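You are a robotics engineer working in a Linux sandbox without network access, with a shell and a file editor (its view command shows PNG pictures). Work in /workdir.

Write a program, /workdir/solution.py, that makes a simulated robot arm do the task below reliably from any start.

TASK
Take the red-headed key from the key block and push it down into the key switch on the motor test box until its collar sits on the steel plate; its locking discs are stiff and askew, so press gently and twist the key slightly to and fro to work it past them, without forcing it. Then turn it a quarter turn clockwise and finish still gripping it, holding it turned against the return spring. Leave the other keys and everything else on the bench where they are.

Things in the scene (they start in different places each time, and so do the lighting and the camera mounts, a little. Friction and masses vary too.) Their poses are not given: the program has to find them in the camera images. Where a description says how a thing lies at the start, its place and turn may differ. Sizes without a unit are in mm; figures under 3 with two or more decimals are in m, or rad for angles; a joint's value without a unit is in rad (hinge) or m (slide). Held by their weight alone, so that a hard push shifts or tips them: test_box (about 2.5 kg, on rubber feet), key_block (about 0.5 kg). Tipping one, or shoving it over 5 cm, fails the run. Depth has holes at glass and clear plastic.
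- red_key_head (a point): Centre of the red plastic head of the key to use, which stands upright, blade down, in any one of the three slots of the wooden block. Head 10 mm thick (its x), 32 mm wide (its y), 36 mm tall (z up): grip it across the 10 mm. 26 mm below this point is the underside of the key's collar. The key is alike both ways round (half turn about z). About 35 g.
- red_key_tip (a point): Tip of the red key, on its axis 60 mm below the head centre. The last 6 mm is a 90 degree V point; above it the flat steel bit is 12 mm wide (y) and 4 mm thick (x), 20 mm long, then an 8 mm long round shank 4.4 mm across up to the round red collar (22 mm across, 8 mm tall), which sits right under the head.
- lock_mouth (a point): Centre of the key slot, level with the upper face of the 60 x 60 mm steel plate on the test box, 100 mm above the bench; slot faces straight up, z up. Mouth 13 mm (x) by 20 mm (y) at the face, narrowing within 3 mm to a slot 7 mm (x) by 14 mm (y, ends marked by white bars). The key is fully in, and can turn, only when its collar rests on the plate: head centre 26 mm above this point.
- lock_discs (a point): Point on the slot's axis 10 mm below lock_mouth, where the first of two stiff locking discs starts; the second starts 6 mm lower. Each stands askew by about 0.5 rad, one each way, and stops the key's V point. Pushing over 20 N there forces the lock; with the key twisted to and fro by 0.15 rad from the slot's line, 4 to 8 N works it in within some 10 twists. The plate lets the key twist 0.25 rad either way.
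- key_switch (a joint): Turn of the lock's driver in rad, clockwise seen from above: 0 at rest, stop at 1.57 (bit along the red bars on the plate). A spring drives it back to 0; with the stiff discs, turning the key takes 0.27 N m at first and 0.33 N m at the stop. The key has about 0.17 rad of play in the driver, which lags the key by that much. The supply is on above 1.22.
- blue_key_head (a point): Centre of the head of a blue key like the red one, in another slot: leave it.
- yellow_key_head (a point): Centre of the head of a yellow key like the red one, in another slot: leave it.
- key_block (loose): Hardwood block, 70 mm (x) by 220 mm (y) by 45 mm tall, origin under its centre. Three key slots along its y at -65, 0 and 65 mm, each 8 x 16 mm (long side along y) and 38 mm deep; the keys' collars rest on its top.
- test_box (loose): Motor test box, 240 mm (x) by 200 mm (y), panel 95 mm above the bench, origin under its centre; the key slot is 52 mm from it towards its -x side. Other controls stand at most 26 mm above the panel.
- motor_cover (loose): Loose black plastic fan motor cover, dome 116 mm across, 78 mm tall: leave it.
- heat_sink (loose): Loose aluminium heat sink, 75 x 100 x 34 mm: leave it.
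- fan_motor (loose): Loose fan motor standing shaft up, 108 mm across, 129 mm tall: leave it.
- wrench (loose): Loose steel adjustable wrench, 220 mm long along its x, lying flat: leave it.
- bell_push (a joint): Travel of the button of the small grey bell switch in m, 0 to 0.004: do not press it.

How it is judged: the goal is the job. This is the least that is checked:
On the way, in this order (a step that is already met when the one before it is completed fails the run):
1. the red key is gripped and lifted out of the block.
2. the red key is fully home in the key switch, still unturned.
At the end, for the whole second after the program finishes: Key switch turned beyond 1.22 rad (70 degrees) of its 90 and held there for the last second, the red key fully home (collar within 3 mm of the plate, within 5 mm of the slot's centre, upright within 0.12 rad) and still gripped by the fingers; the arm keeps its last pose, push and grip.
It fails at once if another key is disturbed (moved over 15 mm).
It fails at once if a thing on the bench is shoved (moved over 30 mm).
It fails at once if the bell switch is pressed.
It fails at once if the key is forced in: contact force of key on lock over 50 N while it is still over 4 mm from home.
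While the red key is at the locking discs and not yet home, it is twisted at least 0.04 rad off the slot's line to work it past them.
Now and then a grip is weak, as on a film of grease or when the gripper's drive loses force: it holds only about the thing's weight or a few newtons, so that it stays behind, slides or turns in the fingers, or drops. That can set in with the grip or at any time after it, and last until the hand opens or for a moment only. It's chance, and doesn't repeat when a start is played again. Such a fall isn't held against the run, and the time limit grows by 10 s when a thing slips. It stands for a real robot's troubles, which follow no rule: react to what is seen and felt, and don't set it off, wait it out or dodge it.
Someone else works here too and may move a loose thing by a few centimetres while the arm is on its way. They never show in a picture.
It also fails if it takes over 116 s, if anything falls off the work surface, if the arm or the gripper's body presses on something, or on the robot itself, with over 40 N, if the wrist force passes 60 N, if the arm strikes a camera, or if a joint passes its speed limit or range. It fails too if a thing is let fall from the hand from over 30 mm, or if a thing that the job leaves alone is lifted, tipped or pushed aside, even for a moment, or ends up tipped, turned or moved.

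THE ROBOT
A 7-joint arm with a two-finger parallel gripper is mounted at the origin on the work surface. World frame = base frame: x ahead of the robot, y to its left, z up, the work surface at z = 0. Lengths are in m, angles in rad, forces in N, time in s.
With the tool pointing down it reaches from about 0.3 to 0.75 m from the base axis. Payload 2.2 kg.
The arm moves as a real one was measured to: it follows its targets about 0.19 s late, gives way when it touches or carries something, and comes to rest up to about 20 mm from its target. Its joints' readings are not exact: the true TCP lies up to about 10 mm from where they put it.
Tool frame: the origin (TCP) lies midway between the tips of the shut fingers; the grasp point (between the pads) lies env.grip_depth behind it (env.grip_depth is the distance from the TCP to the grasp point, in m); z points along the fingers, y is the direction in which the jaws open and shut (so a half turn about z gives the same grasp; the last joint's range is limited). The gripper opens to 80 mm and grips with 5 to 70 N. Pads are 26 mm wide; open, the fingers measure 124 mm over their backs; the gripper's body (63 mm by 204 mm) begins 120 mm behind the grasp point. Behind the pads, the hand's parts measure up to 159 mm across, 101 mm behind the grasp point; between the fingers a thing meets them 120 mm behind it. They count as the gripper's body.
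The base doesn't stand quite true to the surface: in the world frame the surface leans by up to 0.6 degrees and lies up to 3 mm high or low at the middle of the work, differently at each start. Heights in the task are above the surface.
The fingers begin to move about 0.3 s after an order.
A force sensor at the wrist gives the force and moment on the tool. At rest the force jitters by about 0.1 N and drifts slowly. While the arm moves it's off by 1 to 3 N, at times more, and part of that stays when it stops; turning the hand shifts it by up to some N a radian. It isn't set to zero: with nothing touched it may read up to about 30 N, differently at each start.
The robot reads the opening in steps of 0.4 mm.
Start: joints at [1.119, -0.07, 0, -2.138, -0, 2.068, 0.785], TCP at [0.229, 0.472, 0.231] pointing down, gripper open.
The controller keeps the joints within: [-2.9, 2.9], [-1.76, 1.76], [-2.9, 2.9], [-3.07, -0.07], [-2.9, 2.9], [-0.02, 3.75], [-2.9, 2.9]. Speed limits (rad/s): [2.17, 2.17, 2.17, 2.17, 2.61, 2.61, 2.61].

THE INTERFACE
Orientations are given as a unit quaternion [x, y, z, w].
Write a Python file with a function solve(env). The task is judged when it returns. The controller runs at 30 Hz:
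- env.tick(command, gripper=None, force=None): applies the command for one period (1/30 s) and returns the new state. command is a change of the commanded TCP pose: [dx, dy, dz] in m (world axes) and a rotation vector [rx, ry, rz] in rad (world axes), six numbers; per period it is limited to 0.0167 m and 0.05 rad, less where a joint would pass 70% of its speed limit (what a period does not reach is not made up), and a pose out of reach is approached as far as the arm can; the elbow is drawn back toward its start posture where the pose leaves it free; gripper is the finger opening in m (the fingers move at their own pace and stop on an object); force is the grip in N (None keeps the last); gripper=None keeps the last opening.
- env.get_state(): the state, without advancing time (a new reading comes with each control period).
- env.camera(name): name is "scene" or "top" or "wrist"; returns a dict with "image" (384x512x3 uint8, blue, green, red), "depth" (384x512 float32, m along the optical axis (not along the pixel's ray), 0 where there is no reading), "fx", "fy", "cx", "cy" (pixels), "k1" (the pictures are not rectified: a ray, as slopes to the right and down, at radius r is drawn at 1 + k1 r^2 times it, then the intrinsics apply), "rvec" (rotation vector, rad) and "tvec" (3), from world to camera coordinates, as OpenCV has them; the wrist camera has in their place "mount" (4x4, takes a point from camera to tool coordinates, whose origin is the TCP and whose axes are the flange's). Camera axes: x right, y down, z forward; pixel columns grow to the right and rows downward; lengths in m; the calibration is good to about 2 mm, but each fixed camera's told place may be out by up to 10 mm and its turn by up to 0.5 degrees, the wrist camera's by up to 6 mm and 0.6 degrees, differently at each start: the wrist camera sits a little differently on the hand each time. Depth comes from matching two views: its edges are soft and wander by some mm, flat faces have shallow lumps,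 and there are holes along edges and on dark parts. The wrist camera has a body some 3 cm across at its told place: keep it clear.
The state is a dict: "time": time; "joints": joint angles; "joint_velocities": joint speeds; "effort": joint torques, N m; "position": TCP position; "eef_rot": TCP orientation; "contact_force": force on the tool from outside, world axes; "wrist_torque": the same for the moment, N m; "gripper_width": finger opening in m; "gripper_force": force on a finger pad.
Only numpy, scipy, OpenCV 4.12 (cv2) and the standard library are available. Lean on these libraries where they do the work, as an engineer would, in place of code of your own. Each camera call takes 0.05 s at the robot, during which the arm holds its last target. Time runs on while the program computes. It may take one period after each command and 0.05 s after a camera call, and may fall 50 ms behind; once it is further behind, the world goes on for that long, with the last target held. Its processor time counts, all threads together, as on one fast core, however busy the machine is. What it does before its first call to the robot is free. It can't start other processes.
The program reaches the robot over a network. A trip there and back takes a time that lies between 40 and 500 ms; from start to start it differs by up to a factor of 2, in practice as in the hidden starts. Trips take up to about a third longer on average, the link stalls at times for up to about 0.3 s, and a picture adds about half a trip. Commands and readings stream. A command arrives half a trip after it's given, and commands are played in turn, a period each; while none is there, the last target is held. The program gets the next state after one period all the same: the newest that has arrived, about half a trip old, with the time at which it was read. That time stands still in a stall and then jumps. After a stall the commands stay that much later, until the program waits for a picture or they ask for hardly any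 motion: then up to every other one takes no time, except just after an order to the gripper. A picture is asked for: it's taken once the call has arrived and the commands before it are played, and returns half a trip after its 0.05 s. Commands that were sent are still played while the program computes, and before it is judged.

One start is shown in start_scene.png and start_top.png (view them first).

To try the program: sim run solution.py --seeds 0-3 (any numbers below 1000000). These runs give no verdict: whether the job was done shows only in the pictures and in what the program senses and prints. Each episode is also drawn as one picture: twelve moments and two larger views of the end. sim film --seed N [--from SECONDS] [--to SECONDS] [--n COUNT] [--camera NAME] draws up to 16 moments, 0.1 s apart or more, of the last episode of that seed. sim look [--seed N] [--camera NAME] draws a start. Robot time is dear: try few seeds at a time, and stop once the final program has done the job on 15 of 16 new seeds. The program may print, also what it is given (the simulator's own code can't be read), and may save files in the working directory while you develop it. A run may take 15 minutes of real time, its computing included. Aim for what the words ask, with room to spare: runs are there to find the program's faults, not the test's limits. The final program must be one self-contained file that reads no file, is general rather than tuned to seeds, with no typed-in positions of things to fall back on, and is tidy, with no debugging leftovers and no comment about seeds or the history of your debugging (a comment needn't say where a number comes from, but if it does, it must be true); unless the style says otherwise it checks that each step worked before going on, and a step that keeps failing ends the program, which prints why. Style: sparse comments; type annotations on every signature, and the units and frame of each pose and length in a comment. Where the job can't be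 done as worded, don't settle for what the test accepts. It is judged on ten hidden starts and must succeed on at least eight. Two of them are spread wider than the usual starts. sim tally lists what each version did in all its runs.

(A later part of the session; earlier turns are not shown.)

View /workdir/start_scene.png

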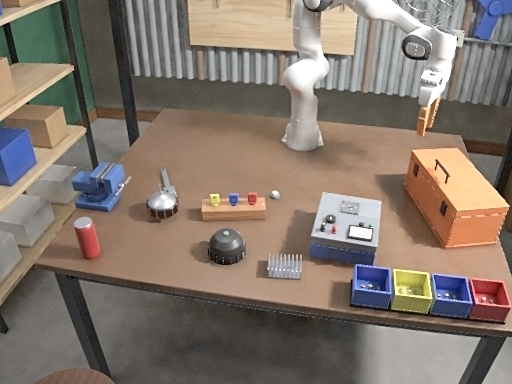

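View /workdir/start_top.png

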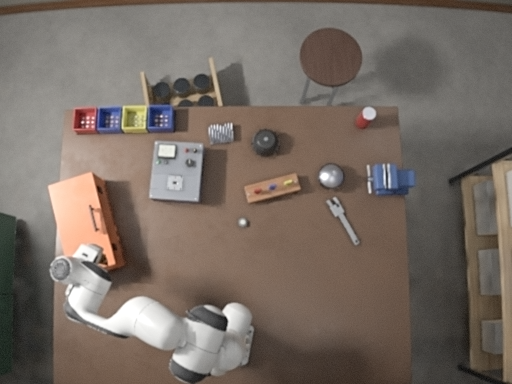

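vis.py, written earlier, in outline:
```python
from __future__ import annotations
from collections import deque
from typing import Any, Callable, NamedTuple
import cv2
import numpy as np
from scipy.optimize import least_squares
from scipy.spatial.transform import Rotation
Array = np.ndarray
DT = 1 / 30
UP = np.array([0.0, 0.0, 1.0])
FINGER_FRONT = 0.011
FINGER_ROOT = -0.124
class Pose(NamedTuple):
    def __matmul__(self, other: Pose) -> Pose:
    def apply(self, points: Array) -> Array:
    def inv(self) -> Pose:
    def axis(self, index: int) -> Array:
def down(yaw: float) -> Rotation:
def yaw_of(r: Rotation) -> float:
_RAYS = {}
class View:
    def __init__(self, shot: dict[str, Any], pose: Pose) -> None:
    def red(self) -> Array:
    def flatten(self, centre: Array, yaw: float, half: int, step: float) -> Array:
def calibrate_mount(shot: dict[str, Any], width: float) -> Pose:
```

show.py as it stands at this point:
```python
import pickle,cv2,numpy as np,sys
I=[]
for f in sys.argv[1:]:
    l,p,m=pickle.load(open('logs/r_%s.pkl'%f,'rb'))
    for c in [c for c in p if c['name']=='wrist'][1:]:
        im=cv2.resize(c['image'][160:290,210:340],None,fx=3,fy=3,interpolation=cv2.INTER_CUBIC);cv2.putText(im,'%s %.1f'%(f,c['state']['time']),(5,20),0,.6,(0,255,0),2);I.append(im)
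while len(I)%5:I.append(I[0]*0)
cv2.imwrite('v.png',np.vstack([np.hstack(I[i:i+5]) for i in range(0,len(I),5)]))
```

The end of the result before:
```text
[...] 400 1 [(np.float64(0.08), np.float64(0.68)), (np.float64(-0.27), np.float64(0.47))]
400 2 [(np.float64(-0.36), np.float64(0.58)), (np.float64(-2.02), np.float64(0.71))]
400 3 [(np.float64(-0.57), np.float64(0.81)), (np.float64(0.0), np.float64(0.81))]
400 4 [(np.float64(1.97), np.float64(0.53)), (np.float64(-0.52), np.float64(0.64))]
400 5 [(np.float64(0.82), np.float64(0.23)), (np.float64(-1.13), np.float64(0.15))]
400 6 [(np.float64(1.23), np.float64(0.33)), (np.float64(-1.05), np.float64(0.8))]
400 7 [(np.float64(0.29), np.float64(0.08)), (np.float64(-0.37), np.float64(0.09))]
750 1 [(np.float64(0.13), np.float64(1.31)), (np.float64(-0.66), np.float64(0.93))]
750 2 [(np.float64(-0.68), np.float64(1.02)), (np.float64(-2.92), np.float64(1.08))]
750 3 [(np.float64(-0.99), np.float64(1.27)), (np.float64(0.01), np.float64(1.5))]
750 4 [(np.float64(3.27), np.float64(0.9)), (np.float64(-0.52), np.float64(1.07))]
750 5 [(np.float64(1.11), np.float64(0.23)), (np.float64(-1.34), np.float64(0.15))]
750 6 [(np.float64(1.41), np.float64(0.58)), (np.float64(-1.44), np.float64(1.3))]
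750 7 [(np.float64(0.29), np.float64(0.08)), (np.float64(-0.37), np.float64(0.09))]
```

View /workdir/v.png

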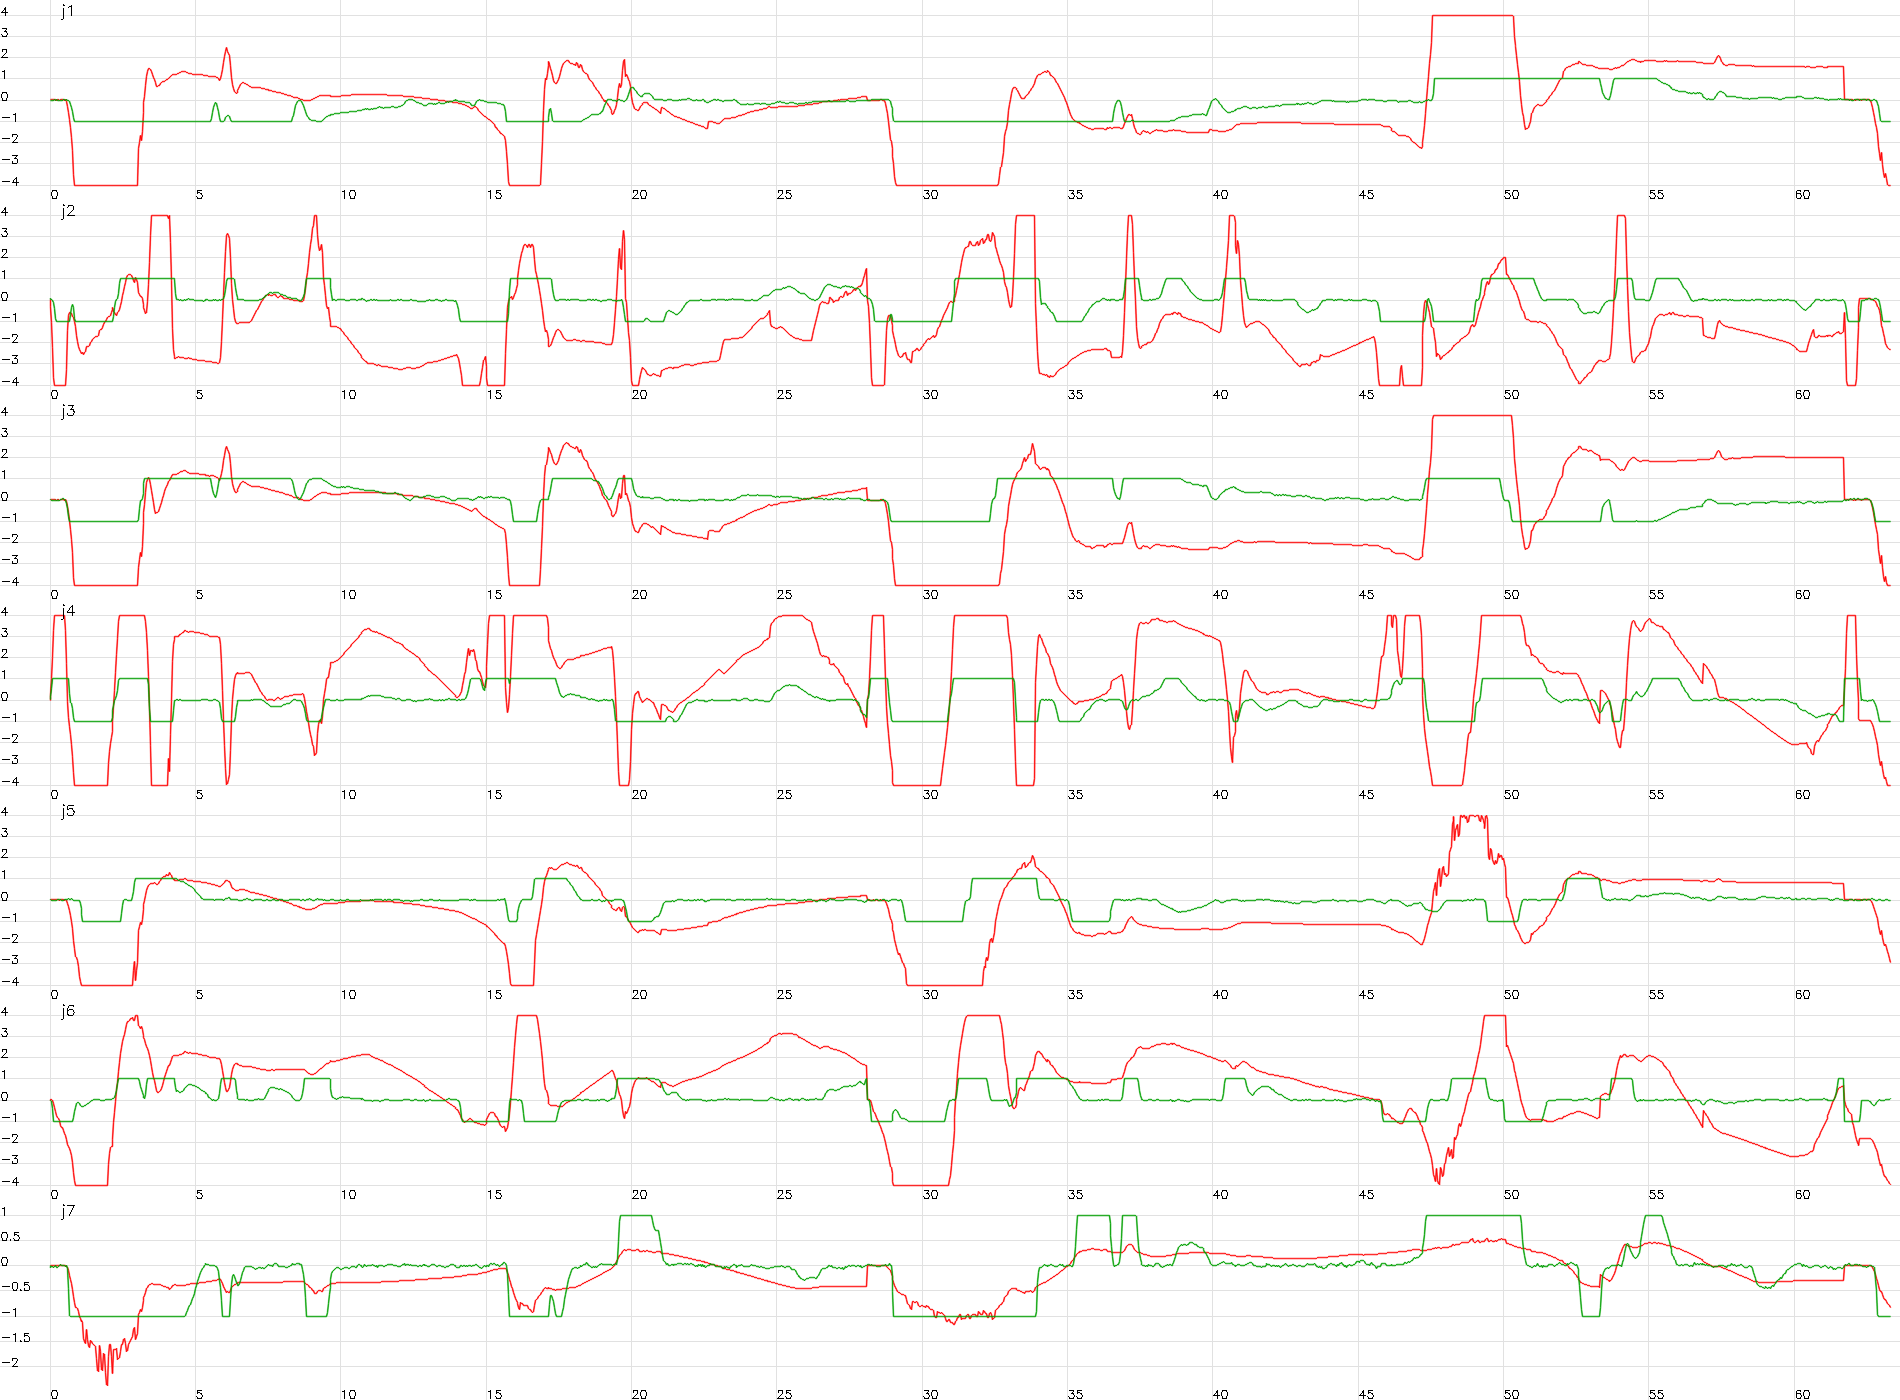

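```bash
cd /workdir; cat > a5.py <<'E'
from vis import *
import pickle
exec('def scat'+open('a2.py').read().split('R=[]')[0].split('def scat')[1])
R=[]
for f in('919291','882690'):
    l,p,_=pickle.load(open('logs/r_%s.pkl'%f,'rb'));p=[c for c in p if c['name']=='wrist'];m=calibrate_mount(p[0],.0804);r=[]
    for c in(p[3],p[5],p[6],p[8]):
        v=View(c,m);P=v.points;k=v.valid&(abs(P[...,1])<.0025)&(abs(P[...,2])<.05)&(abs(P[...,0])<.03)
        C=v.image.copy();C[~v.red()]=(255,255,0);r.append(scat(P[k],C[k],0,2,(-30,-45),8,(760,480)))
    R.append(np.hstack(r))
    v=View(p[8],m);u=cv2.projectPoints(m.inv().apply(np.array([[16,0,z] for z in range(8,-34,-4)]+[[x,0,-32] for x in range(14,-22,-4)])*1e-3),np.zeros(3),np.zeros(3),v.K,v.dist)[0][:,0].round().astype(int)
    print(cv2.cvtColor(v.image,cv2.COLOR_BGR2HSV)[u[:,1],u[:,0]].T)
cv2.imwrite('v.png',np.vstack(R))
E
python3 a5.py
```

View /workdir/v.png

```text
[[  6   3   2   2   1   2   1   2   2   1   1   1   2   2   2   1  10  12
   13  15]
 [ 19  22  31  61  68  71  70  69  72  77 129 149 176 195 255 255 138  93
   94 102]
 [133 127 140 121 128 132 139 140 138 135 107 106  74  47  36  28  63 123
  135 107]]
[[  3   2   1   1   1   1   1   1   1   1   1   1   1   2   4   6   6   7
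    6   8]
 [ 15  27  43  79  95 110 119 122 125 126 140 136 143 130 154 168 162 174
   84  19]
 [154 152 154 191 199 215 216 211 215 223 210 205 161 139  83  70  66  69
   94 144]]
```

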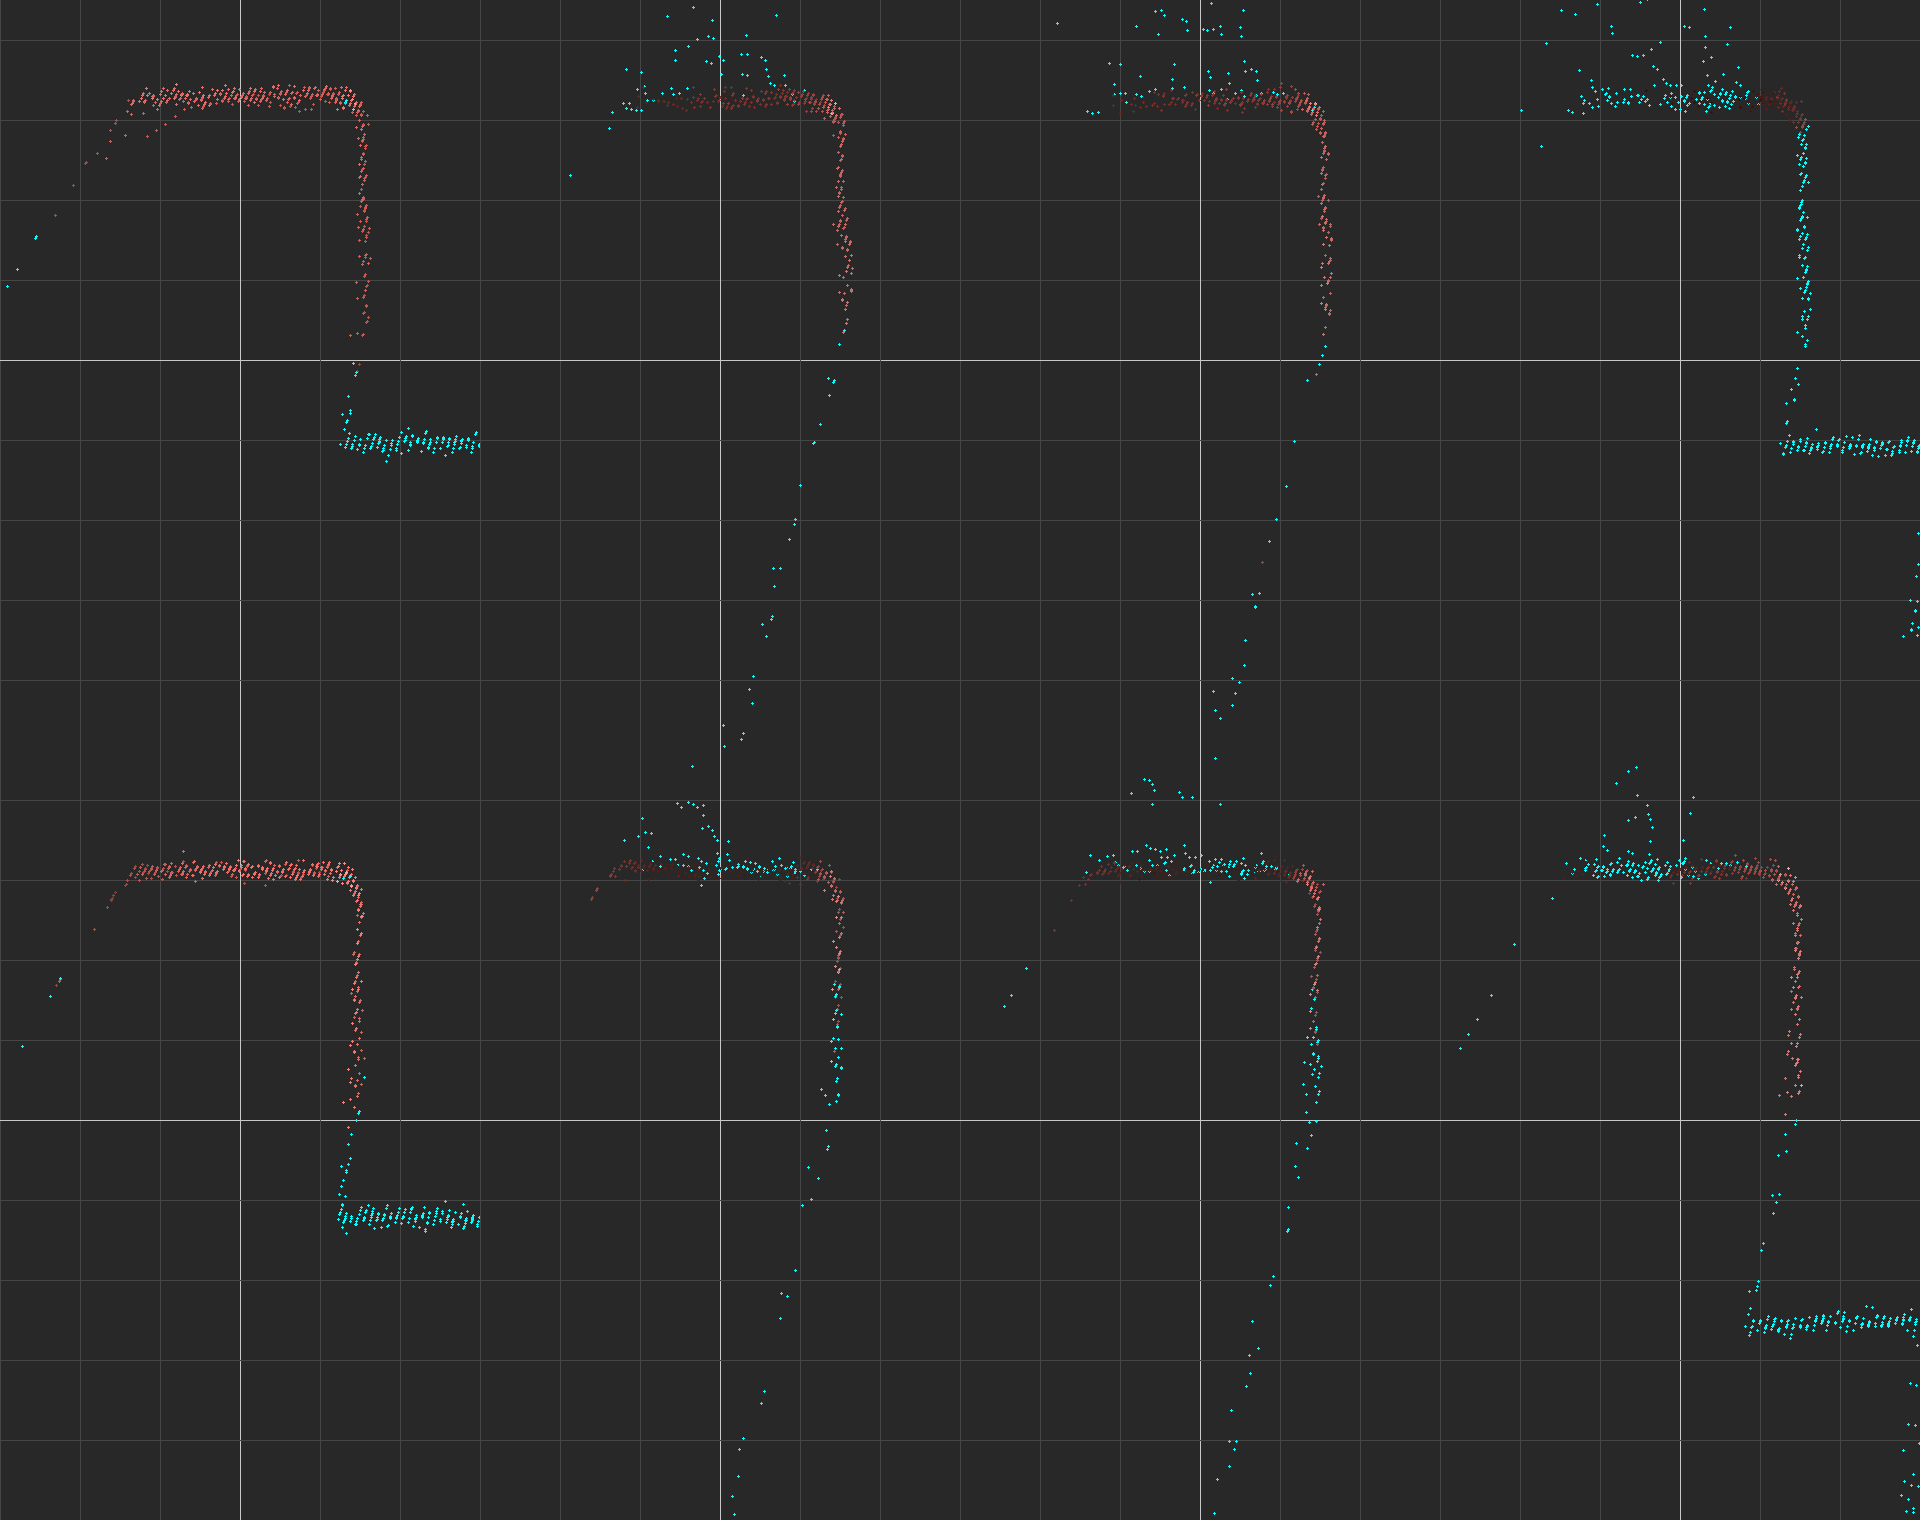

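```bash
cd /workdir; cat > solution.py <<'E'
"""Take the red key from its block, work it into the key switch and hold it turned.

Units are m, rad, N, N m and s. Poses and points are in the world (base) frame unless noted.
Key frame: origin at the head centre, x along its width, y across its thickness, z towards the tip.
Lock frame: origin at the slot's mouth, x along the slot, z down (a turn about +z is clockwise).
"""
from __future__ import annotations

from collections import deque
from functools import lru_cache
from itertools import permutations
from typing import Any, Callable, NamedTuple

import cv2
import numpy as np
from scipy.optimize import least_squares
from scipy.spatial.transform import Rotation

cv2.setNumThreads(1)
Array = np.ndarray

DT = 1 / 30  # s
UP = np.array([0.0, 0.0, 1.0])

HEAD_HALF = np.array([0.016, 0.005, 0.018])  # m, key frame
KEY_TIP = np.array([0.0, 0.0, 0.060])  # m, key frame
COLLAR_DROP = 0.026  # m from the head centre to the collar's underside
HOME_DEPTH = KEY_TIP[2] - COLLAR_DROP  # m of the tip below the mouth
DISC_DEPTH = 0.010  # m below the mouth
BLOCK_SIZE = (0.070, 0.220, 0.045)  # m, block frame
BLOCK_SLOTS = (-0.065, 0.0, 0.065)  # m along the block's y
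BOX_SIZE = (0.240, 0.200, 0.095)  # m, box frame
SLOT_OFFSET = 0.052  # m from the box's centre along its -x
PLATE_RISE = 0.005  # m above the panel
SCREW_PITCH = 0.048  # m, side of the square of screws on the plate

FINGER_FRONT = 0.011  # m, tool x at which the depth camera sees the fingers' ribbed sides
FINGER_ROOT = -0.124  # m, tool z of the ledge at the fingers' root
GRASP_SINK = 0.014  # m of the TCP below the head centre: the fingertips just clear the collar
OPEN_WIDTH = 0.046  # m
TRAVEL_HEIGHT = 0.28  # m, world z of the empty hand's TCP

GRIP_FORCE = 60.0  # N
SEAT_FORCE = 5.0  # N
WORK_FORCE = (7.0, 11.0)  # N at the discs: at first, and at most
BUMP_FORCE = 15.0  # N
TWIST = 0.21  # rad ordered; the arm's lag and friction leave about 0.17
TWIST_TICKS = 40
FULL_TURN = 2.25  # rad of the hand
STOP_TORQUE = 0.55  # N m
TRIES = 4


class Setback(Exception):
    """A step did not work but can be tried again."""


class Failure(Exception):
    """The job cannot go on."""


class Pose(NamedTuple):
    """A frame in its parent frame: position p (m) and orientation r."""

    p: Array
    r: Rotation

    def __matmul__(self, other: Pose) -> Pose:
        return Pose(self.apply(other.p), self.r * other.r)

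    def apply(self, points: Array) -> Array:
        return points @ self.r.as_matrix().T + self.p

    def inv(self) -> Pose:
        return Pose(-self.r.inv().apply(self.p), self.r.inv())

    def at_height(self, z: float) -> Pose:
        return Pose(np.r_[self.p[:2], z], self.r)


def shift(x: float = 0.0, z: float = 0.0, pitch: float = 0.0, turn: float = 0.0) -> Pose:
    """A local offset: along x and z (m), pitch about y and turn about z (rad)."""
    return Pose(np.array([x, 0.0, z]), Rotation.from_euler("yz", [pitch, turn]))


def down(yaw: float) -> Rotation:
    """Orientation with z straight down and x at the world heading yaw (rad)."""
    return Rotation.from_euler("xz", [np.pi, yaw])


def heading(vector: Array) -> float:
    return float(np.arctan2(vector[1], vector[0]))


def yaw_of(pose: Pose) -> float:
    return heading(pose.r.apply([1, 0, 0]))


def nearest(angle: float, to: float, period: float = np.pi) -> float:
    """The equivalent of an angle that lies nearest to another (rad)."""
    return to + (angle - to + period / 2) % period - period / 2


def upright(point: Array, yaw: float) -> Pose:
    """Downward pose at a world point (m), the way round that leaves the wrist room to turn."""
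    return Pose(point, down(nearest(yaw, heading(point) + np.pi / 2)))


# ---------------------------------------------------------------- vision


@lru_cache
def pixel_rays(rows: int, cols: int, fx: float, fy: float, cx: float, cy: float, k1: float) -> Array:
    """Each pixel's ray in the camera frame, scaled to z = 1."""
    pixels = np.mgrid[:rows, :cols][::-1].reshape(2, -1).T.astype(np.float32)
    matrix = np.array([[fx, 0, cx], [0, fy, cy], [0, 0, 1]])
    slopes = cv2.undistortPoints(pixels[:, None], matrix, np.array([k1, 0, 0, 0]))
    return cv2.convertPointsToHomogeneous(slopes).reshape(rows, cols, 3)


class View:
    """A picture with a point (m) per pixel, in the frame in which the camera's pose is given."""

    def __init__(self, shot: dict[str, Any], camera: Pose) -> None:
        fx, fy, cx, cy, k1 = (float(shot[name]) for name in ("fx", "fy", "cx", "cy", "k1"))
        self.image, self.camera = shot["image"], camera
        self.matrix = np.array([[fx, 0, cx], [0, fy, cy], [0, 0, 1]])
        self.distortion = np.array([k1, 0, 0, 0])
        depth = np.where(shot["depth"] > 0, shot["depth"], np.nan)
        local = pixel_rays(*depth.shape, fx, fy, cx, cy, k1) * depth[..., None]
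        self.points = cv2.transform(local, np.c_[camera.r.as_matrix(), camera.p])

    def flatten(self, plane: Pose, half: int, cell: float) -> tuple[Array, Array]:
        """Colour and z (m) resampled on a plane's x-y grid: 2 half + 1 cells of the given size (m)."""
        local = self.camera.inv() @ plane
        axes = local.r.as_matrix()[:, :2] * cell
        to_grid = np.linalg.inv(np.c_[axes, local.p - half * axes.sum(1)])
        maps = cv2.initUndistortRectifyMap(self.matrix, self.distortion, to_grid, np.eye(3),
                                           (2 * half + 1,) * 2, cv2.CV_32FC1)
        return (cv2.remap(self.image, *maps, cv2.INTER_LINEAR),
                cv2.remap(self.points[..., 2], *maps, cv2.INTER_NEAREST, borderValue=np.nan))


def redness(bgr: Array) -> Array:
    """Above about 0.25 on red plastic, below it on wood, orange, yellow, blue and grey."""
    blue, green, red = np.moveaxis(bgr.astype(np.float32), -1, 0)
    return (red - green - 2 * abs(green - blue)) / (red + 20)


def calibrate_mount(shot: dict[str, Any], width: float) -> Pose:
    """The wrist camera's pose in the tool frame, fitted to the fingers at their opening (m)."""
    told = Pose(shot["mount"][:3, 3], Rotation.from_matrix(shot["mount"][:3, :3]))
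    cloud = View(shot, told).points
    fingers = cv2.erode((~(cloud[..., 2] > 0)).astype(np.uint8), np.ones((7, 7))) > 0
    points = cloud[fingers & (abs(cloud[..., 0]) < 0.03)][::3].astype(float)
    x, y, z = points.T
    shaft = (z > -0.11) & (z < -0.02)
    front = np.percentile(x[shaft], 70)
    pads = y[shaft & (x < front - 0.008)]
    middle = (np.median(pads[pads > 0]) + np.median(pads[pads < 0])) / 2
    root = np.median(z[(x < front - 0.003) & (abs(y - middle) > width / 2 + 0.025) & (z < -0.11)])

    def face_gaps(fit: Array) -> Array:
        q = Pose(fit[:3], Rotation.from_rotvec(fit[3:])).apply(points)
        return np.c_[q[:, 0] - FINGER_FRONT, abs(q[:, 1]) - width / 2, q[:, 2] - FINGER_ROOT]

    fit = np.array([FINGER_FRONT - front, -middle, FINGER_ROOT - root, 0, 0, 0])
    for _ in range(2):
        gx, gy, gz = face_gaps(fit).T
        on_face = np.c_[(abs(gx) < 0.004) & (gy > 0.003) & (gz > 0.015),
                        (abs(gy) < 0.003) & (gx < -0.005) & (gx > -0.02) & (gz > 0.006),
                        (abs(gz) < 0.003) & (gx < -0.003) & (gy > 0.026)]
        fit = least_squares(lambda f: face_gaps(f)[on_face], fit, method="lm", xtol=1e-3).x
    if np.linalg.norm(fit[:3]) > 0.02 or np.linalg.norm(fit[3:]) > 0.06:
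        raise Failure("the fingers are not where the wrist camera should see them")
    return Pose(fit[:3], Rotation.from_rotvec(fit[3:])) @ told


def level_to_bench(view: View) -> None:
    """Turn a fixed camera's world z values into heights above the fitted bench plane (m)."""
    points = view.points[::3, ::3].reshape(-1, 3)
    points = points[(np.hypot(points[:, 0], points[:, 1]) < 0.9) & (abs(points[:, 2]) < 0.04)]
    design = np.c_[points[:, :2], np.ones(len(points))]
    plane = least_squares(lambda c: design @ c - points[:, 2], np.zeros(3), loss="cauchy", f_scale=0.004).x
    view.points[..., 2] -= view.points[..., :2] @ plane[:2] + plane[2]


def find_slab(view: View, size: tuple[float, float, float], headroom: float) -> Pose:
    """World pose (z up) of the top face of a cuboid (m) that carries things up to headroom (m) tall."""
    cell, half, reach = 0.006, 150, 32  # m, cells, cells
    plane = shift(z=size[2])
    height = view.flatten(plane, half, cell)[1] - size[2]
    face = ((height > -0.02) & (height < headroom)).astype(np.float32)
    grid = np.mgrid[-half:half + 1, -half:half + 1][::-1] * cell
    in_range = (np.hypot(*grid) > 0.25) & (np.hypot(*grid) < 0.85)
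    v, u = np.mgrid[-reach:reach + 1, -reach:reach + 1] * cell
    matches = []
    for yaw in np.linspace(-np.pi / 2, np.pi / 2, 48, endpoint=False):
        local = (u + 1j * v) * np.exp(-1j * yaw)
        outside = np.maximum(abs(local.real) - size[0] / 2, abs(local.imag) - size[1] / 2)
        body, rim = outside < 0, (outside > 0.003) & (outside < 0.022)
        scores = cv2.filter2D(face, -1, body / body.sum() - rim / rim.sum())
        _, score, _, spot = cv2.minMaxLoc(scores * in_range)
        matches.append((score, spot, yaw))
    score, (col, row), yaw = max(matches)
    if score < 0.45:
        raise Failure(f"nothing measuring {size} m is in sight")
    return Pose(np.r_[grid[:, row, col], size[2]], Rotation.from_euler("z", yaw))


def spot_key(view: View) -> Pose:
    """Rough world pose of the red key in its block, from the top camera."""
    block = find_slab(view, BLOCK_SIZE, 0.035)
    heads = [block.apply(np.array([0, y, COLLAR_DROP])) for y in BLOCK_SLOTS]
    patches = [view.flatten(Pose(head, block.r), 12, 0.002)[0] for head in heads]
    reddest = np.argmax([np.percentile(redness(patch), 95) for patch in patches])
    return upright(heads[reddest], yaw_of(block) + np.pi / 2)


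def spot_lock(view: View) -> Pose:
    """Rough world pose of the lock, from the top camera: it is on the panel's plainer half."""
    box = find_slab(view, BOX_SIZE, 0.035)
    ends = [box @ shift(x=side * SLOT_OFFSET, z=PLATE_RISE) for side in (-1, 1)]
    plain = np.argmin([view.flatten(end, 15, 0.003)[0].mean(2).std() for end in ends])
    return upright(ends[plain].p, yaw_of(box) + np.pi / 2)


def find_standing_key(view: View, guess: Pose) -> Pose | None:
    """World pose of the upright red key, from the top face of its head near a guessed pose."""
    offset = view.points - (guess.p + HEAD_HALF[2] * UP).astype(np.float32)
    tops = (abs(offset[..., 2]) < 0.018) & (np.hypot(offset[..., 0], offset[..., 1]) < 0.16)
    red = cv2.dilate((redness(view.image) > 0.25).astype(np.uint8), np.ones((3, 3)))
    count, labels, stats, _ = cv2.connectedComponentsWithStats(red & tops)
    for label in sorted(range(1, count), key=lambda i: -stats[i, cv2.CC_STAT_AREA])[:3]:
        points = view.points[labels == label].astype(float)
        top = np.percentile(points[:, 2], 75)
        face = points[points[:, 2] > top - 0.005, :2]
        if len(face) < 50:
            continue
        variances, axes = np.linalg.eigh(np.cov(face.T))
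        thickness, width = np.sqrt(12 * variances)
        if thickness < 0.016 and 0.022 < width < 0.04:
            yaw = nearest(heading(axes[:, 1]), yaw_of(guess))
            return Pose(np.r_[face.mean(0), top - HEAD_HALF[2]], down(yaw))
    return None


def find_held_key(view: View, tool: Pose, floor: float) -> Pose | None:
    """Pose of the key in the tool frame, from the head's outline between the pads above world z floor (m)."""
    points = tool.inv().apply(view.points[view.points[..., 2] > floor])
    x, y, z = points.T
    outline = (x + 1j * z)[(abs(y) < 0.0025) & (abs(x) < 0.04) & (z > -0.055) & (z < 0.03)]
    if len(outline) < 60:
        return None

    def in_key(fit: Array) -> Array:
        return (outline - complex(fit[0], fit[1])) * np.exp(1j * fit[2])

    def gaps(fit: Array) -> Array:
        q = in_key(fit)
        return np.maximum(abs(q.real) - HEAD_HALF[0], abs(q.imag) - HEAD_HALF[2])

    starts = []
    for pitch in np.linspace(-0.7, 0.7, 29):
        q = outline * np.exp(1j * pitch)
        corner = complex(np.percentile(q.real, 92), np.percentile(q.imag, 30))
        centre = (corner - complex(HEAD_HALF[0], -HEAD_HALF[2])) * np.exp(-1j * pitch)
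        starts.append(np.array([centre.real, centre.imag, pitch]))
    start = min(starts, key=lambda s: np.minimum(abs(gaps(s)), 0.002).sum())
    fit = least_squares(gaps, start, loss="cauchy", f_scale=0.0006, x_scale=[1, 1, 50])
    if np.mean(abs(fit.fun) < 0.0015) < 0.5:
        return None
    return shift(*fit.x)


def find_lock(view: View, guess: Pose) -> Pose | None:
    """World pose of the lock, from the plate's screws near a guessed pose."""
    offset = (view.points[::2, ::2] - guess.p).reshape(-1, 3)
    panel = (np.hypot(offset[:, 0], offset[:, 1]) < 0.1) & (abs(offset[:, 2] + PLATE_RISE) < 0.02)
    if panel.sum() < 200:
        return None
    plane = guess.at_height(guess.p[2] + np.median(offset[panel, 2]) + PLATE_RISE)
    cell, half = 0.0005, 220  # m, cells
    image, height = view.flatten(plane, half, cell)
    grey = cv2.cvtColor(image, cv2.COLOR_BGR2GRAY)
    hidden = cv2.dilate((height > plane.p[2] + 0.01).astype(np.uint8), np.ones((25, 25))) > 0
    screw = cv2.GaussianBlur(cv2.circle(np.full((19, 19), 255, np.uint8), (9, 9), 6, 0, -1), (0, 0), 1)
    likeness = np.pad(cv2.matchTemplate(grey, screw, cv2.TM_CCOEFF_NORMED), 9)
    peaks = (likeness == cv2.dilate(likeness, np.ones((15, 15)))) & (likeness > 0.6)
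    peaks &= ~(abs(height - plane.p[2]) > 0.004)
    spots = (np.argwhere(peaks) - half) @ np.array([1j, 1]) * cell
    square = SCREW_PITCH / 2 * np.array([1 - 1j, 1 + 1j, -1 + 1j, -1 - 1j])

    best, best_score = None, 1.3
    for first, second in permutations(spots, 2):
        spin = (second - first) / (square[1] - square[0])
        if abs(abs(spin) - 1) > 0.04:
            continue
        corners = first + (square - square[0]) * spin
        misses = abs(corners[:, None] - spots)
        found = misses.min(1) < 0.002
        corners[found] = spots[misses.argmin(1)[found]]
        cells = tuple(np.clip(np.round(np.array([corners.imag, corners.real]) / cell), -half, half).astype(int) + half)
        score = likeness[cells][found].sum() - 0.7 * np.sum(~found & ~hidden[cells])
        if score > best_score:
            model, seen = square[found], corners[found]
            turn = np.angle(np.vdot(model - model.mean(), seen - seen.mean()))
            centre = seen.mean() - model.mean() * np.exp(1j * turn)
            best_score = score
            best = plane @ Pose(np.array([centre.real, centre.imag, 0]),
                                Rotation.from_euler("z", nearest(turn, 0, np.pi / 2)))
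    return best


# ---------------------------------------------------------------- motion


class Arm:
    """Streams a reference pose of the TCP to the arm and trims away its sag and friction."""

    def __init__(self, env: Any) -> None:
        self.env = env
        self.states = deque([env.get_state()], maxlen=6)
        self.mount = calibrate_mount(env.camera("wrist"), self.width)
        self.trail = deque([self.pose], maxlen=20)  # recent references, which the arm trails behind
        self.focus = np.zeros(3)  # m, tool frame: the point whose position is trimmed
        self.zero = np.zeros(6)  # N and N m, world axes
        self.tare()

    @property
    def pose(self) -> Pose:
        return Pose(np.array(self.states[-1]["position"]), Rotation.from_quat(self.states[-1]["eef_rot"]))

    @property
    def reference(self) -> Pose:
        return self.trail[-1]

    @property
    def time(self) -> float:
        return self.states[-1]["time"]

    @property
    def width(self) -> float:
        return self.states[-1]["gripper_width"]

    @property
    def squeeze(self) -> float:
        return self.states[-1]["gripper_force"]

    def wrench(self, samples: int = 3) -> Array:
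        """Force (N) and moment (N m) on the tool in world axes, since the last tare."""
        recent = list(self.states)[-samples:]
        return np.mean([np.r_[s["contact_force"], s["wrist_torque"]] for s in recent], axis=0) - self.zero

    def tare(self) -> None:
        self.zero = self.zero + self.wrench(len(self.states))

    def error(self, goal: Pose) -> Array:
        """World offset (m) of the focus point and rotation vector (rad) from the tool to a goal."""
        pose = self.pose
        return np.r_[goal.apply(self.focus) - pose.apply(self.focus), (goal.r * pose.r.inv()).as_rotvec()]

    def rebase(self) -> None:
        """Count further moves from where the arm really stands."""
        self.trail.extend([self.pose] * self.trail.maxlen)

    def hold(self, opening: float | None = None) -> None:
        """One period without motion, with an optional order for the finger opening (m)."""
        self.states.append(self.env.tick(np.zeros(6), opening, None if opening is None else GRIP_FORCE))
        self.trail.append(self.reference)

    def step(self, goal: Pose, press: float | None = None, trim: bool = True) -> None:
        """One period towards a TCP pose. With press (N), the height yields to keep that downward force."""
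        command = np.r_[goal.p - self.reference.p, (goal.r * self.reference.r.inv()).as_rotvec()]
        self.trail.append(goal)
        if trim:
            # An error that the delay can explain is no error.
            errors = np.array([self.error(past) for past in list(self.trail)[::4]])
            error = np.clip(0, errors.min(0), errors.max(0))
            error[3:] -= np.clip(error[3:], -0.012, 0.012)
            rate = 1.3 * np.clip(error, -0.02, 0.02)
            if press is not None:
                force = self.wrench()[:3]
                rate[:2] += 0.0015 * (force[:2] - np.clip(force[:2], -1, 1))
                rate[2] = 0.0018 * (force[2] - press)
                command[2] = 0.0
            command += rate * DT
        self.states.append(self.env.tick(command))

    def move(self, goal: Pose, speed: float = 0.35, trim: bool = False, press: float | None = None) -> None:
        """Go smoothly to a TCP pose, arcing round the base, at no more than speed (m/s)."""
        start, force = self.reference, self.wrench()[:3]
        spin = (goal.r * start.r.inv()).as_rotvec()
        length = np.linalg.norm(goal.p - start.p)
        duration = max(0.2, 1.5 * length / speed, np.sqrt(5 * length), 1.4 * np.linalg.norm(spin))
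        here, there = complex(*start.p[:2]), complex(*goal.p[:2])
        for phase in np.linspace(0, 1, int(duration / DT) + 1)[1:]:
            share = phase * phase * (3 - 2 * phase)
            place = here * (there / here) ** share
            position = np.array([place.real, place.imag, start.p[2] + share * (goal.p[2] - start.p[2])])
            self.step(Pose(position, Rotation.from_rotvec(share * spin) * start.r), press, trim or press is not None)
            if np.linalg.norm(self.wrench()[:3] - force) > BUMP_FORCE:
                for past in reversed(list(self.trail)):
                    self.step(past, trim=False)
                raise Setback("the hand met something")

    def rest(self) -> None:
        """Wait until the arm has played its commands and stands still."""
        start = self.time
        while self.time < start + 2.0:
            self.hold()
            old, new = self.states[0], self.states[-1]
            travel = np.linalg.norm(new["position"] - old["position"])
            if self.time > start + 0.45 and travel < 0.004 * (new["time"] - old["time"]):
                return

    def settle(self, tolerance: float) -> None:
        """Trim until the focus point is within tolerance (m) of the reference, for 3 s at most."""
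        start = self.time
        while self.time < start + 3.0:
            self.step(self.reference)
            if self.time > start + 0.5 and abs(self.error(self.reference)[:3]).max() < tolerance:
                return

    def set_fingers(self, opening: float) -> None:
        """Order an opening (m) and wait until the fingers have stopped."""
        start, before = self.time, self.width
        self.hold(opening)
        while self.time < start + 2.5 and abs(self.width - opening) > 0.001:
            self.hold()
            old = self.states[0]
            stopped = self.time > old["time"] + 0.1 and abs(self.width - old["gripper_width"]) < 0.0002
            if stopped and abs(self.width - before) > 0.002:
                return

    def look(self) -> View:
        """A wrist picture in the world frame, taken at rest."""
        self.rest()
        shot = self.env.camera("wrist")
        self.states.append(self.env.get_state())
        return View(shot, self.pose @ self.mount)


# ---------------------------------------------------------------- the job


class Job:
    def __init__(self, env: Any) -> None:
        self.arm = Arm(env)
        shot = env.camera("top")
        view = View(shot, Pose(shot["tvec"], Rotation.from_rotvec(shot["rvec"])).inv())
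        level_to_bench(view)
        self.stand = spot_key(view)  # world pose of the key in its block
        self.lock = spot_lock(view)
        self.held = shift(z=-GRASP_SINK)  # the key in the tool frame

    def tip(self) -> Array:
        """The key's tip in the lock frame (m)."""
        return (self.lock.inv() @ self.arm.pose @ self.held).apply(KEY_TIP)

    def turned(self) -> float:
        """Clockwise turn of the key from the slot's line (rad)."""
        return yaw_of(self.lock.inv() @ self.arm.pose @ self.held)

    def hand_for(self, depth: float, turn: float = 0.0, back: float = 0.0) -> Pose:
        """TCP pose that puts the tip at depth (m) below the mouth, back (m) along the slot, turned (rad)."""
        return self.lock @ shift(x=-back, z=depth - KEY_TIP[2], turn=turn) @ self.held.inv()

    def grip_is_firm(self) -> bool:
        return 0.005 < self.arm.width < 0.0115 and self.arm.squeeze > GRIP_FORCE / 2

    def check_hand(self, view: View, floor: float) -> float:
        """Measure the key in the fingers above world z floor (m); returns how far its tip has slipped (m)."""
        held = find_held_key(view, self.arm.pose, floor + 0.006)
        if held is None or self.arm.width < 0.003:
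            raise Setback("the key is not in the fingers")
        slip = np.linalg.norm(held.apply(KEY_TIP) - self.held.apply(KEY_TIP))
        self.held, self.arm.focus = held, held.apply(KEY_TIP)
        return float(slip)

    def take_key(self) -> None:
        arm = self.arm
        arm.focus = np.zeros(3)
        arm.hold(OPEN_WIDTH)
        if np.linalg.norm(arm.pose.p[:2] - self.stand.p[:2]) > 0.05:
            arm.move(arm.reference.at_height(TRAVEL_HEIGHT))
            arm.move((self.stand @ shift(x=-0.02)).at_height(TRAVEL_HEIGHT))
        for offset in (shift(x=-0.02, z=-0.085), shift(z=-0.035)):
            arm.move(self.stand @ offset)
            key = find_standing_key(arm.look(), self.stand)
            if key is None:
                raise Setback("the red key is not in sight")
            self.stand = key
            arm.rebase()
        arm.move(self.stand @ shift(z=GRASP_SINK), 0.05, trim=True)
        arm.settle(0.0017)
        arm.set_fingers(0.0)
        if not self.grip_is_firm():
            arm.set_fingers(OPEN_WIDTH)
            raise Setback("no firm grip on the key")
        grasp = arm.reference
        self.held = shift(*(arm.pose.inv() @ self.stand).p[::2])
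        arm.move(grasp @ shift(z=-0.022), 0.06)
        held = find_held_key(arm.look(), arm.pose, self.stand.p[2] - COLLAR_DROP + 0.006)
        if held is None or np.linalg.norm(held.p - self.held.p) > 0.004 or not self.grip_is_firm():
            if arm.width > 0.005:
                arm.move(grasp @ shift(z=-0.004), 0.04)
            arm.set_fingers(OPEN_WIDTH)
            raise Setback("the key slid in the fingers as it was lifted")
        self.held, arm.focus = held, held.apply(KEY_TIP)

    def enter_lock(self) -> None:
        arm = self.arm
        above = self.hand_for(-0.06, back=0.02)
        arm.move(arm.reference.at_height(above.p[2]), 0.2)
        for depth, back in ((-0.06, 0.02), (-0.025, 0.0)):
            arm.move(self.hand_for(depth, back=back))
            view = arm.look()
            self.check_hand(view, self.lock.p[2])
            lock = find_lock(view, self.lock)
            if lock is None:
                raise Setback("the lock's plate is not in sight")
            self.lock = lock
            arm.rebase()
        arm.tare()
        arm.move(self.hand_for(-0.012), 0.03, trim=True)
        start = arm.time
        while self.tip()[2] < DISC_DEPTH + 0.002 and arm.time < start + 8:
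            x, y, depth = self.tip()
            miss = np.hypot(x / 2, y) if depth < 0.002 else 0.0
            arm.step(arm.reference, press=np.interp(miss, [0.002, 0.004], [WORK_FORCE[0], 1.5]))
        if self.tip()[2] < DISC_DEPTH - 0.002:
            raise Setback("the key missed the slot")

    def work_home(self) -> None:
        arm = self.arm
        press = WORK_FORCE[0]
        for _ in range(14):
            before = self.tip()[2]
            for phase in np.linspace(0, 2 * np.pi, TWIST_TICKS + 1)[1:]:
                arm.step(self.hand_for(0, TWIST * np.sin(phase)), press)
            if self.tip()[2] > HOME_DEPTH - 0.002:
                break
            if self.tip()[2] < before + 0.0007:
                press = min(press + 1, WORK_FORCE[1])
        self.check_hand(arm.look(), self.lock.p[2])
        if self.tip()[2] < HOME_DEPTH - 0.002:
            raise Setback("the key is not home")

    def turn_key(self) -> None:
        arm = self.arm
        for turn in np.arange(0, FULL_TURN, 0.5 * DT):
            arm.step(self.hand_for(0, turn), SEAT_FORCE)
            if arm.wrench()[5] > STOP_TORQUE:
                break
        for _ in range(20):
            arm.step(arm.reference, SEAT_FORCE)
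        self.check_hand(arm.look(), self.lock.p[2])


def attempt(step: Callable[[], None]) -> None:
    for _ in range(TRIES):
        try:
            return step()
        except Setback as why:
            print(f"{step.__name__}: {why}")
    raise Failure(f"{step.__name__} failed {TRIES} times")


def solve(env: Any) -> None:
    try:
        job = Job(env)
        for step in (job.take_key, job.enter_lock, job.work_home, job.turn_key):
            attempt(step)
    except Failure as why:
        print(f"Stopped: {why}")
E
cat >> wrap.txt <<'E'
def _fmt(r):
    if isinstance(r,Pose): return '%s yaw %.3f pitch %.3f'%((r.p*1e3).round(1),yaw_of(r),r.r.apply([0,0,1])[0])
    return r
def _trace(n):
    f=globals()[n]
    def g(*a,**k):
        r=f(*a,**k); print('  ',n,_fmt(r)); return r
    globals()[n]=g
for _n in [n for n in list(globals()) if n.startswith(('find_','spot_')) and n!='find_slab']: _trace(_n)
def _tstep(n):
    f=getattr(Job,n)
    def g(s,*a,**k):
        try: return f(s,*a,**k)
        finally: print(n,'| tip',(s.tip()*1e3).round(1),'turn %.2f'%s.turned(),'F',s.arm.wrench().round(2)[[0,1,2,5]],'w %.1f f %.0f'%(s.arm.width*1e3,s.arm.squeeze))
    g.__name__=n; setattr(Job,n,g)
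for _n in('take_key','enter_lock','work_home','turn_key','regrip','fetch_key'):
    if hasattr(Job,_n): _tstep(_n)
E
cat solution.py wrap.txt > dev.py; sim run dev.py --seeds 1-3
```

```text
seed 1: ran (52.77 s, 0.78 s of it while the program computed)
  peaks (forces smoothed over 0.04 s; joint_speed as a share of its limit): {'wrist_N': 8.15, 'joint_speed': 0.32}
  printed:
    1.1    spot_key [ 451.3 -346.3   71. ] yaw 1.113 pitch 0.000
    1.5    spot_lock [554. 354. 100.] yaw 1.571 pitch 0.000
    8.2    find_standing_key [ 459.6 -374.6   74.4] yaw 1.113 pitch 0.000
    10.2    find_standing_key [ 460.5 -373.7   74.2] yaw 1.163 pitch 0.000
    15.8 take_key | tip [-727.8  -93.5   86. ] turn 0.40 F [ 0.12  0.31 -0.26  0.  ] w 45.0 f 0
    15.8 take_key: no firm grip on the key
    17.7    find_standing_key [ 459.1 -375.1   74.5] yaw 1.192 pitch 0.000
    19.3    find_standing_key [ 459.5 -374.    74.1] yaw 1.175 pitch 0.000
    25.1    find_held_key [ -1.7   0.  -14.4] yaw 0.000 pitch -0.027
    25.1 take_key | tip [-734.7  -90.3   72.3] turn 0.38 F [-0.16  0.57 -0.51  0.  ] w 7.4 f 60
    30.6    find_held_key [ -1.9   0.  -14.5] yaw 0.000 pitch -0.021
    30.6    find_lock [571.5 332.  103.7] yaw 1.498 pitch 0.000
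    32.4    find_held_key [ -1.6   0.  -14.4] yaw 0.000 pitch -0.006
    32.4    find_lock [570.3 332.3 103.5] yaw 1.487 pitch 0.000
    36.3 enter_lock | tip [ 1.   1.  12.1] turn 0.00 F [-0.69 -0.51  0.55  0.  ] w 7.4 f 60
    45.2    find_held_key [ -1.9   0.  -14.5] yaw 0.000 pitch -0.006
    45.2 work_home | tip [ 0.2 -0.8 35. ] turn -0.01 F [-1.03 -0.49  6.98  0.01] w 7.4 f 60
    51.3    find_held_key [ -2.    0.  -14.4] yaw 0.000 pitch -0.019
    51.3 turn_key | tip [-0.1 -0.4 34.9] turn 2.21 F [-1.95 -1.47  6.97  0.43] w 7.4 f 60
    logs/r_882690.pkl END dF [-1.9 -1.1  6.2] dT [-0.19  0.37  0.48] w 0.0074399999999999996 60.48330321907997
seed 2: ran (41.83 s, 0.69 s of it while the program computed)
  peaks (forces smoothed over 0.04 s; joint_speed as a share of its limit): {'wrist_N': 11.75, 'joint_speed': 0.43}; upsets: ['test_box was moved 19 mm at 20.3 s']
  printed:
    1.0    spot_key [ 625.3 -163.7   71. ] yaw 2.029 pitch 0.000
    1.3    spot_lock [537.  181.9 100. ] yaw 1.767 pitch 0.000
    7.7    find_standing_key [ 611.2 -173.3   72. ] yaw 1.978 pitch 0.000
    9.5    find_standing_key [ 611.5 -171.8   71.7] yaw 2.001 pitch 0.000
    15.7    find_held_key [ -1.3   0.  -15.6] yaw 0.000 pitch 0.003
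    15.7 take_key | tip [-366.7   14.5   74.2] turn -0.23 F [-0.88  0.47 -0.21  0.01] w 7.8 f 60
    19.8    find_held_key [ -1.3   0.  -15.5] yaw 0.000 pitch 0.003
    19.8    find_lock [532.6 171.8 103.3] yaw 1.715 pitch 0.000
    21.5    find_held_key [ -1.2   0.  -15.5] yaw 0.000 pitch 0.020
    21.5    find_lock [548.8 163.3 103.7] yaw 1.705 pitch 0.000
    26.8 enter_lock | tip [-0.1  0.3 12.2] turn 0.01 F [-0.32 -0.86  0.06 -0.01] w 7.8 f 60
    34.2    find_held_key [ -1.    0.  -15.5] yaw 0.000 pitch 0.021
    34.2 work_home | tip [ 0.6 -0.2 34.6] turn -0.01 F [-3.25 -0.04  9.65 -0.  ] w 7.8 f 60
    40.4    find_held_key [ -1.2   0.  -15.6] yaw 0.000 pitch 0.018
    40.4 turn_key | tip [-1.   0.1 34.3] turn 2.22 F [1.21 0.2  3.59 0.49] w 7.8 f 60
    logs/r_734318.pkl END dF [1.2 0.7 3.1] dT [ 0.34 -0.95  0.49] w 0.0078119999999999995 60.102601647377014
seed 3: ran (40.24 s, 0.78 s of it while the program computed)
  peaks (forces smoothed over 0.04 s; joint_speed as a share of its limit): {'wrist_N': 9.04, 'joint_speed': 0.33}; upsets: ['test_box was moved 25 mm at 4.7 s']
  printed:
    1.4    spot_key [ 570. -318.   71.] yaw 0.851 pitch 0.000
    1.7    spot_lock [602. 126. 100.] yaw 1.571 pitch 0.000
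    8.6    find_standing_key [ 569.2 -316.4   70.4] yaw 0.864 pitch 0.000
    10.8    find_standing_key [ 569.7 -314.5   70.4] yaw 0.845 pitch 0.000
    16.0    find_held_key [ -0.8   0.  -14.4] yaw 0.000 pitch 0.001
    16.0 take_key | tip [-443.4  -26.8   76.5] turn 0.73 F [-0.51  0.24 -0.95  0.01] w 7.8 f 60
    20.1    find_held_key [ -0.9   0.  -14.3] yaw 0.000 pitch 0.014
    20.1    find_lock [601.5 153.  101.7] yaw 1.508 pitch 0.000
    22.3    find_held_key [ -0.9   0.  -14.4] yaw 0.000 pitch -0.001
    22.3    find_lock [601.5 153.8 102.4] yaw 1.503 pitch 0.000
    26.0 enter_lock | tip [ 0.  -0.4 12.1] turn -0.01 F [ 0.16  0.13 -0.53  0.  ] w 7.8 f 60
    32.4    find_held_key [ -0.9   0.  -14.4] yaw 0.000 pitch 0.005
    32.4 work_home | tip [ 1.4 -0.9 34.9] turn -0.02 F [-1.81  0.14  3.44 -0.01] w 7.8 f 60
    38.7    find_held_key [ -0.9   0.  -14.5] yaw 0.000 pitch 0.012
    38.7 turn_key | tip [-0.4 -0.3 34.8] turn 2.24 F [-3.56 -0.13  8.51  0.61] w 7.8 f 60
    logs/r_265572.pkl END dF [-3.6  0.2  7.7] dT [0.33 1.29 0.59] w 0.0078119999999999995 60.15948235988617
seed 1 drawn, picture: /workdir/pics/film_11_1.png
seed 2 drawn, picture: /workdir/pics/film_11_2.png
seed 3 drawn, picture: /workdir/pics/film_11_3.png
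3 run
```

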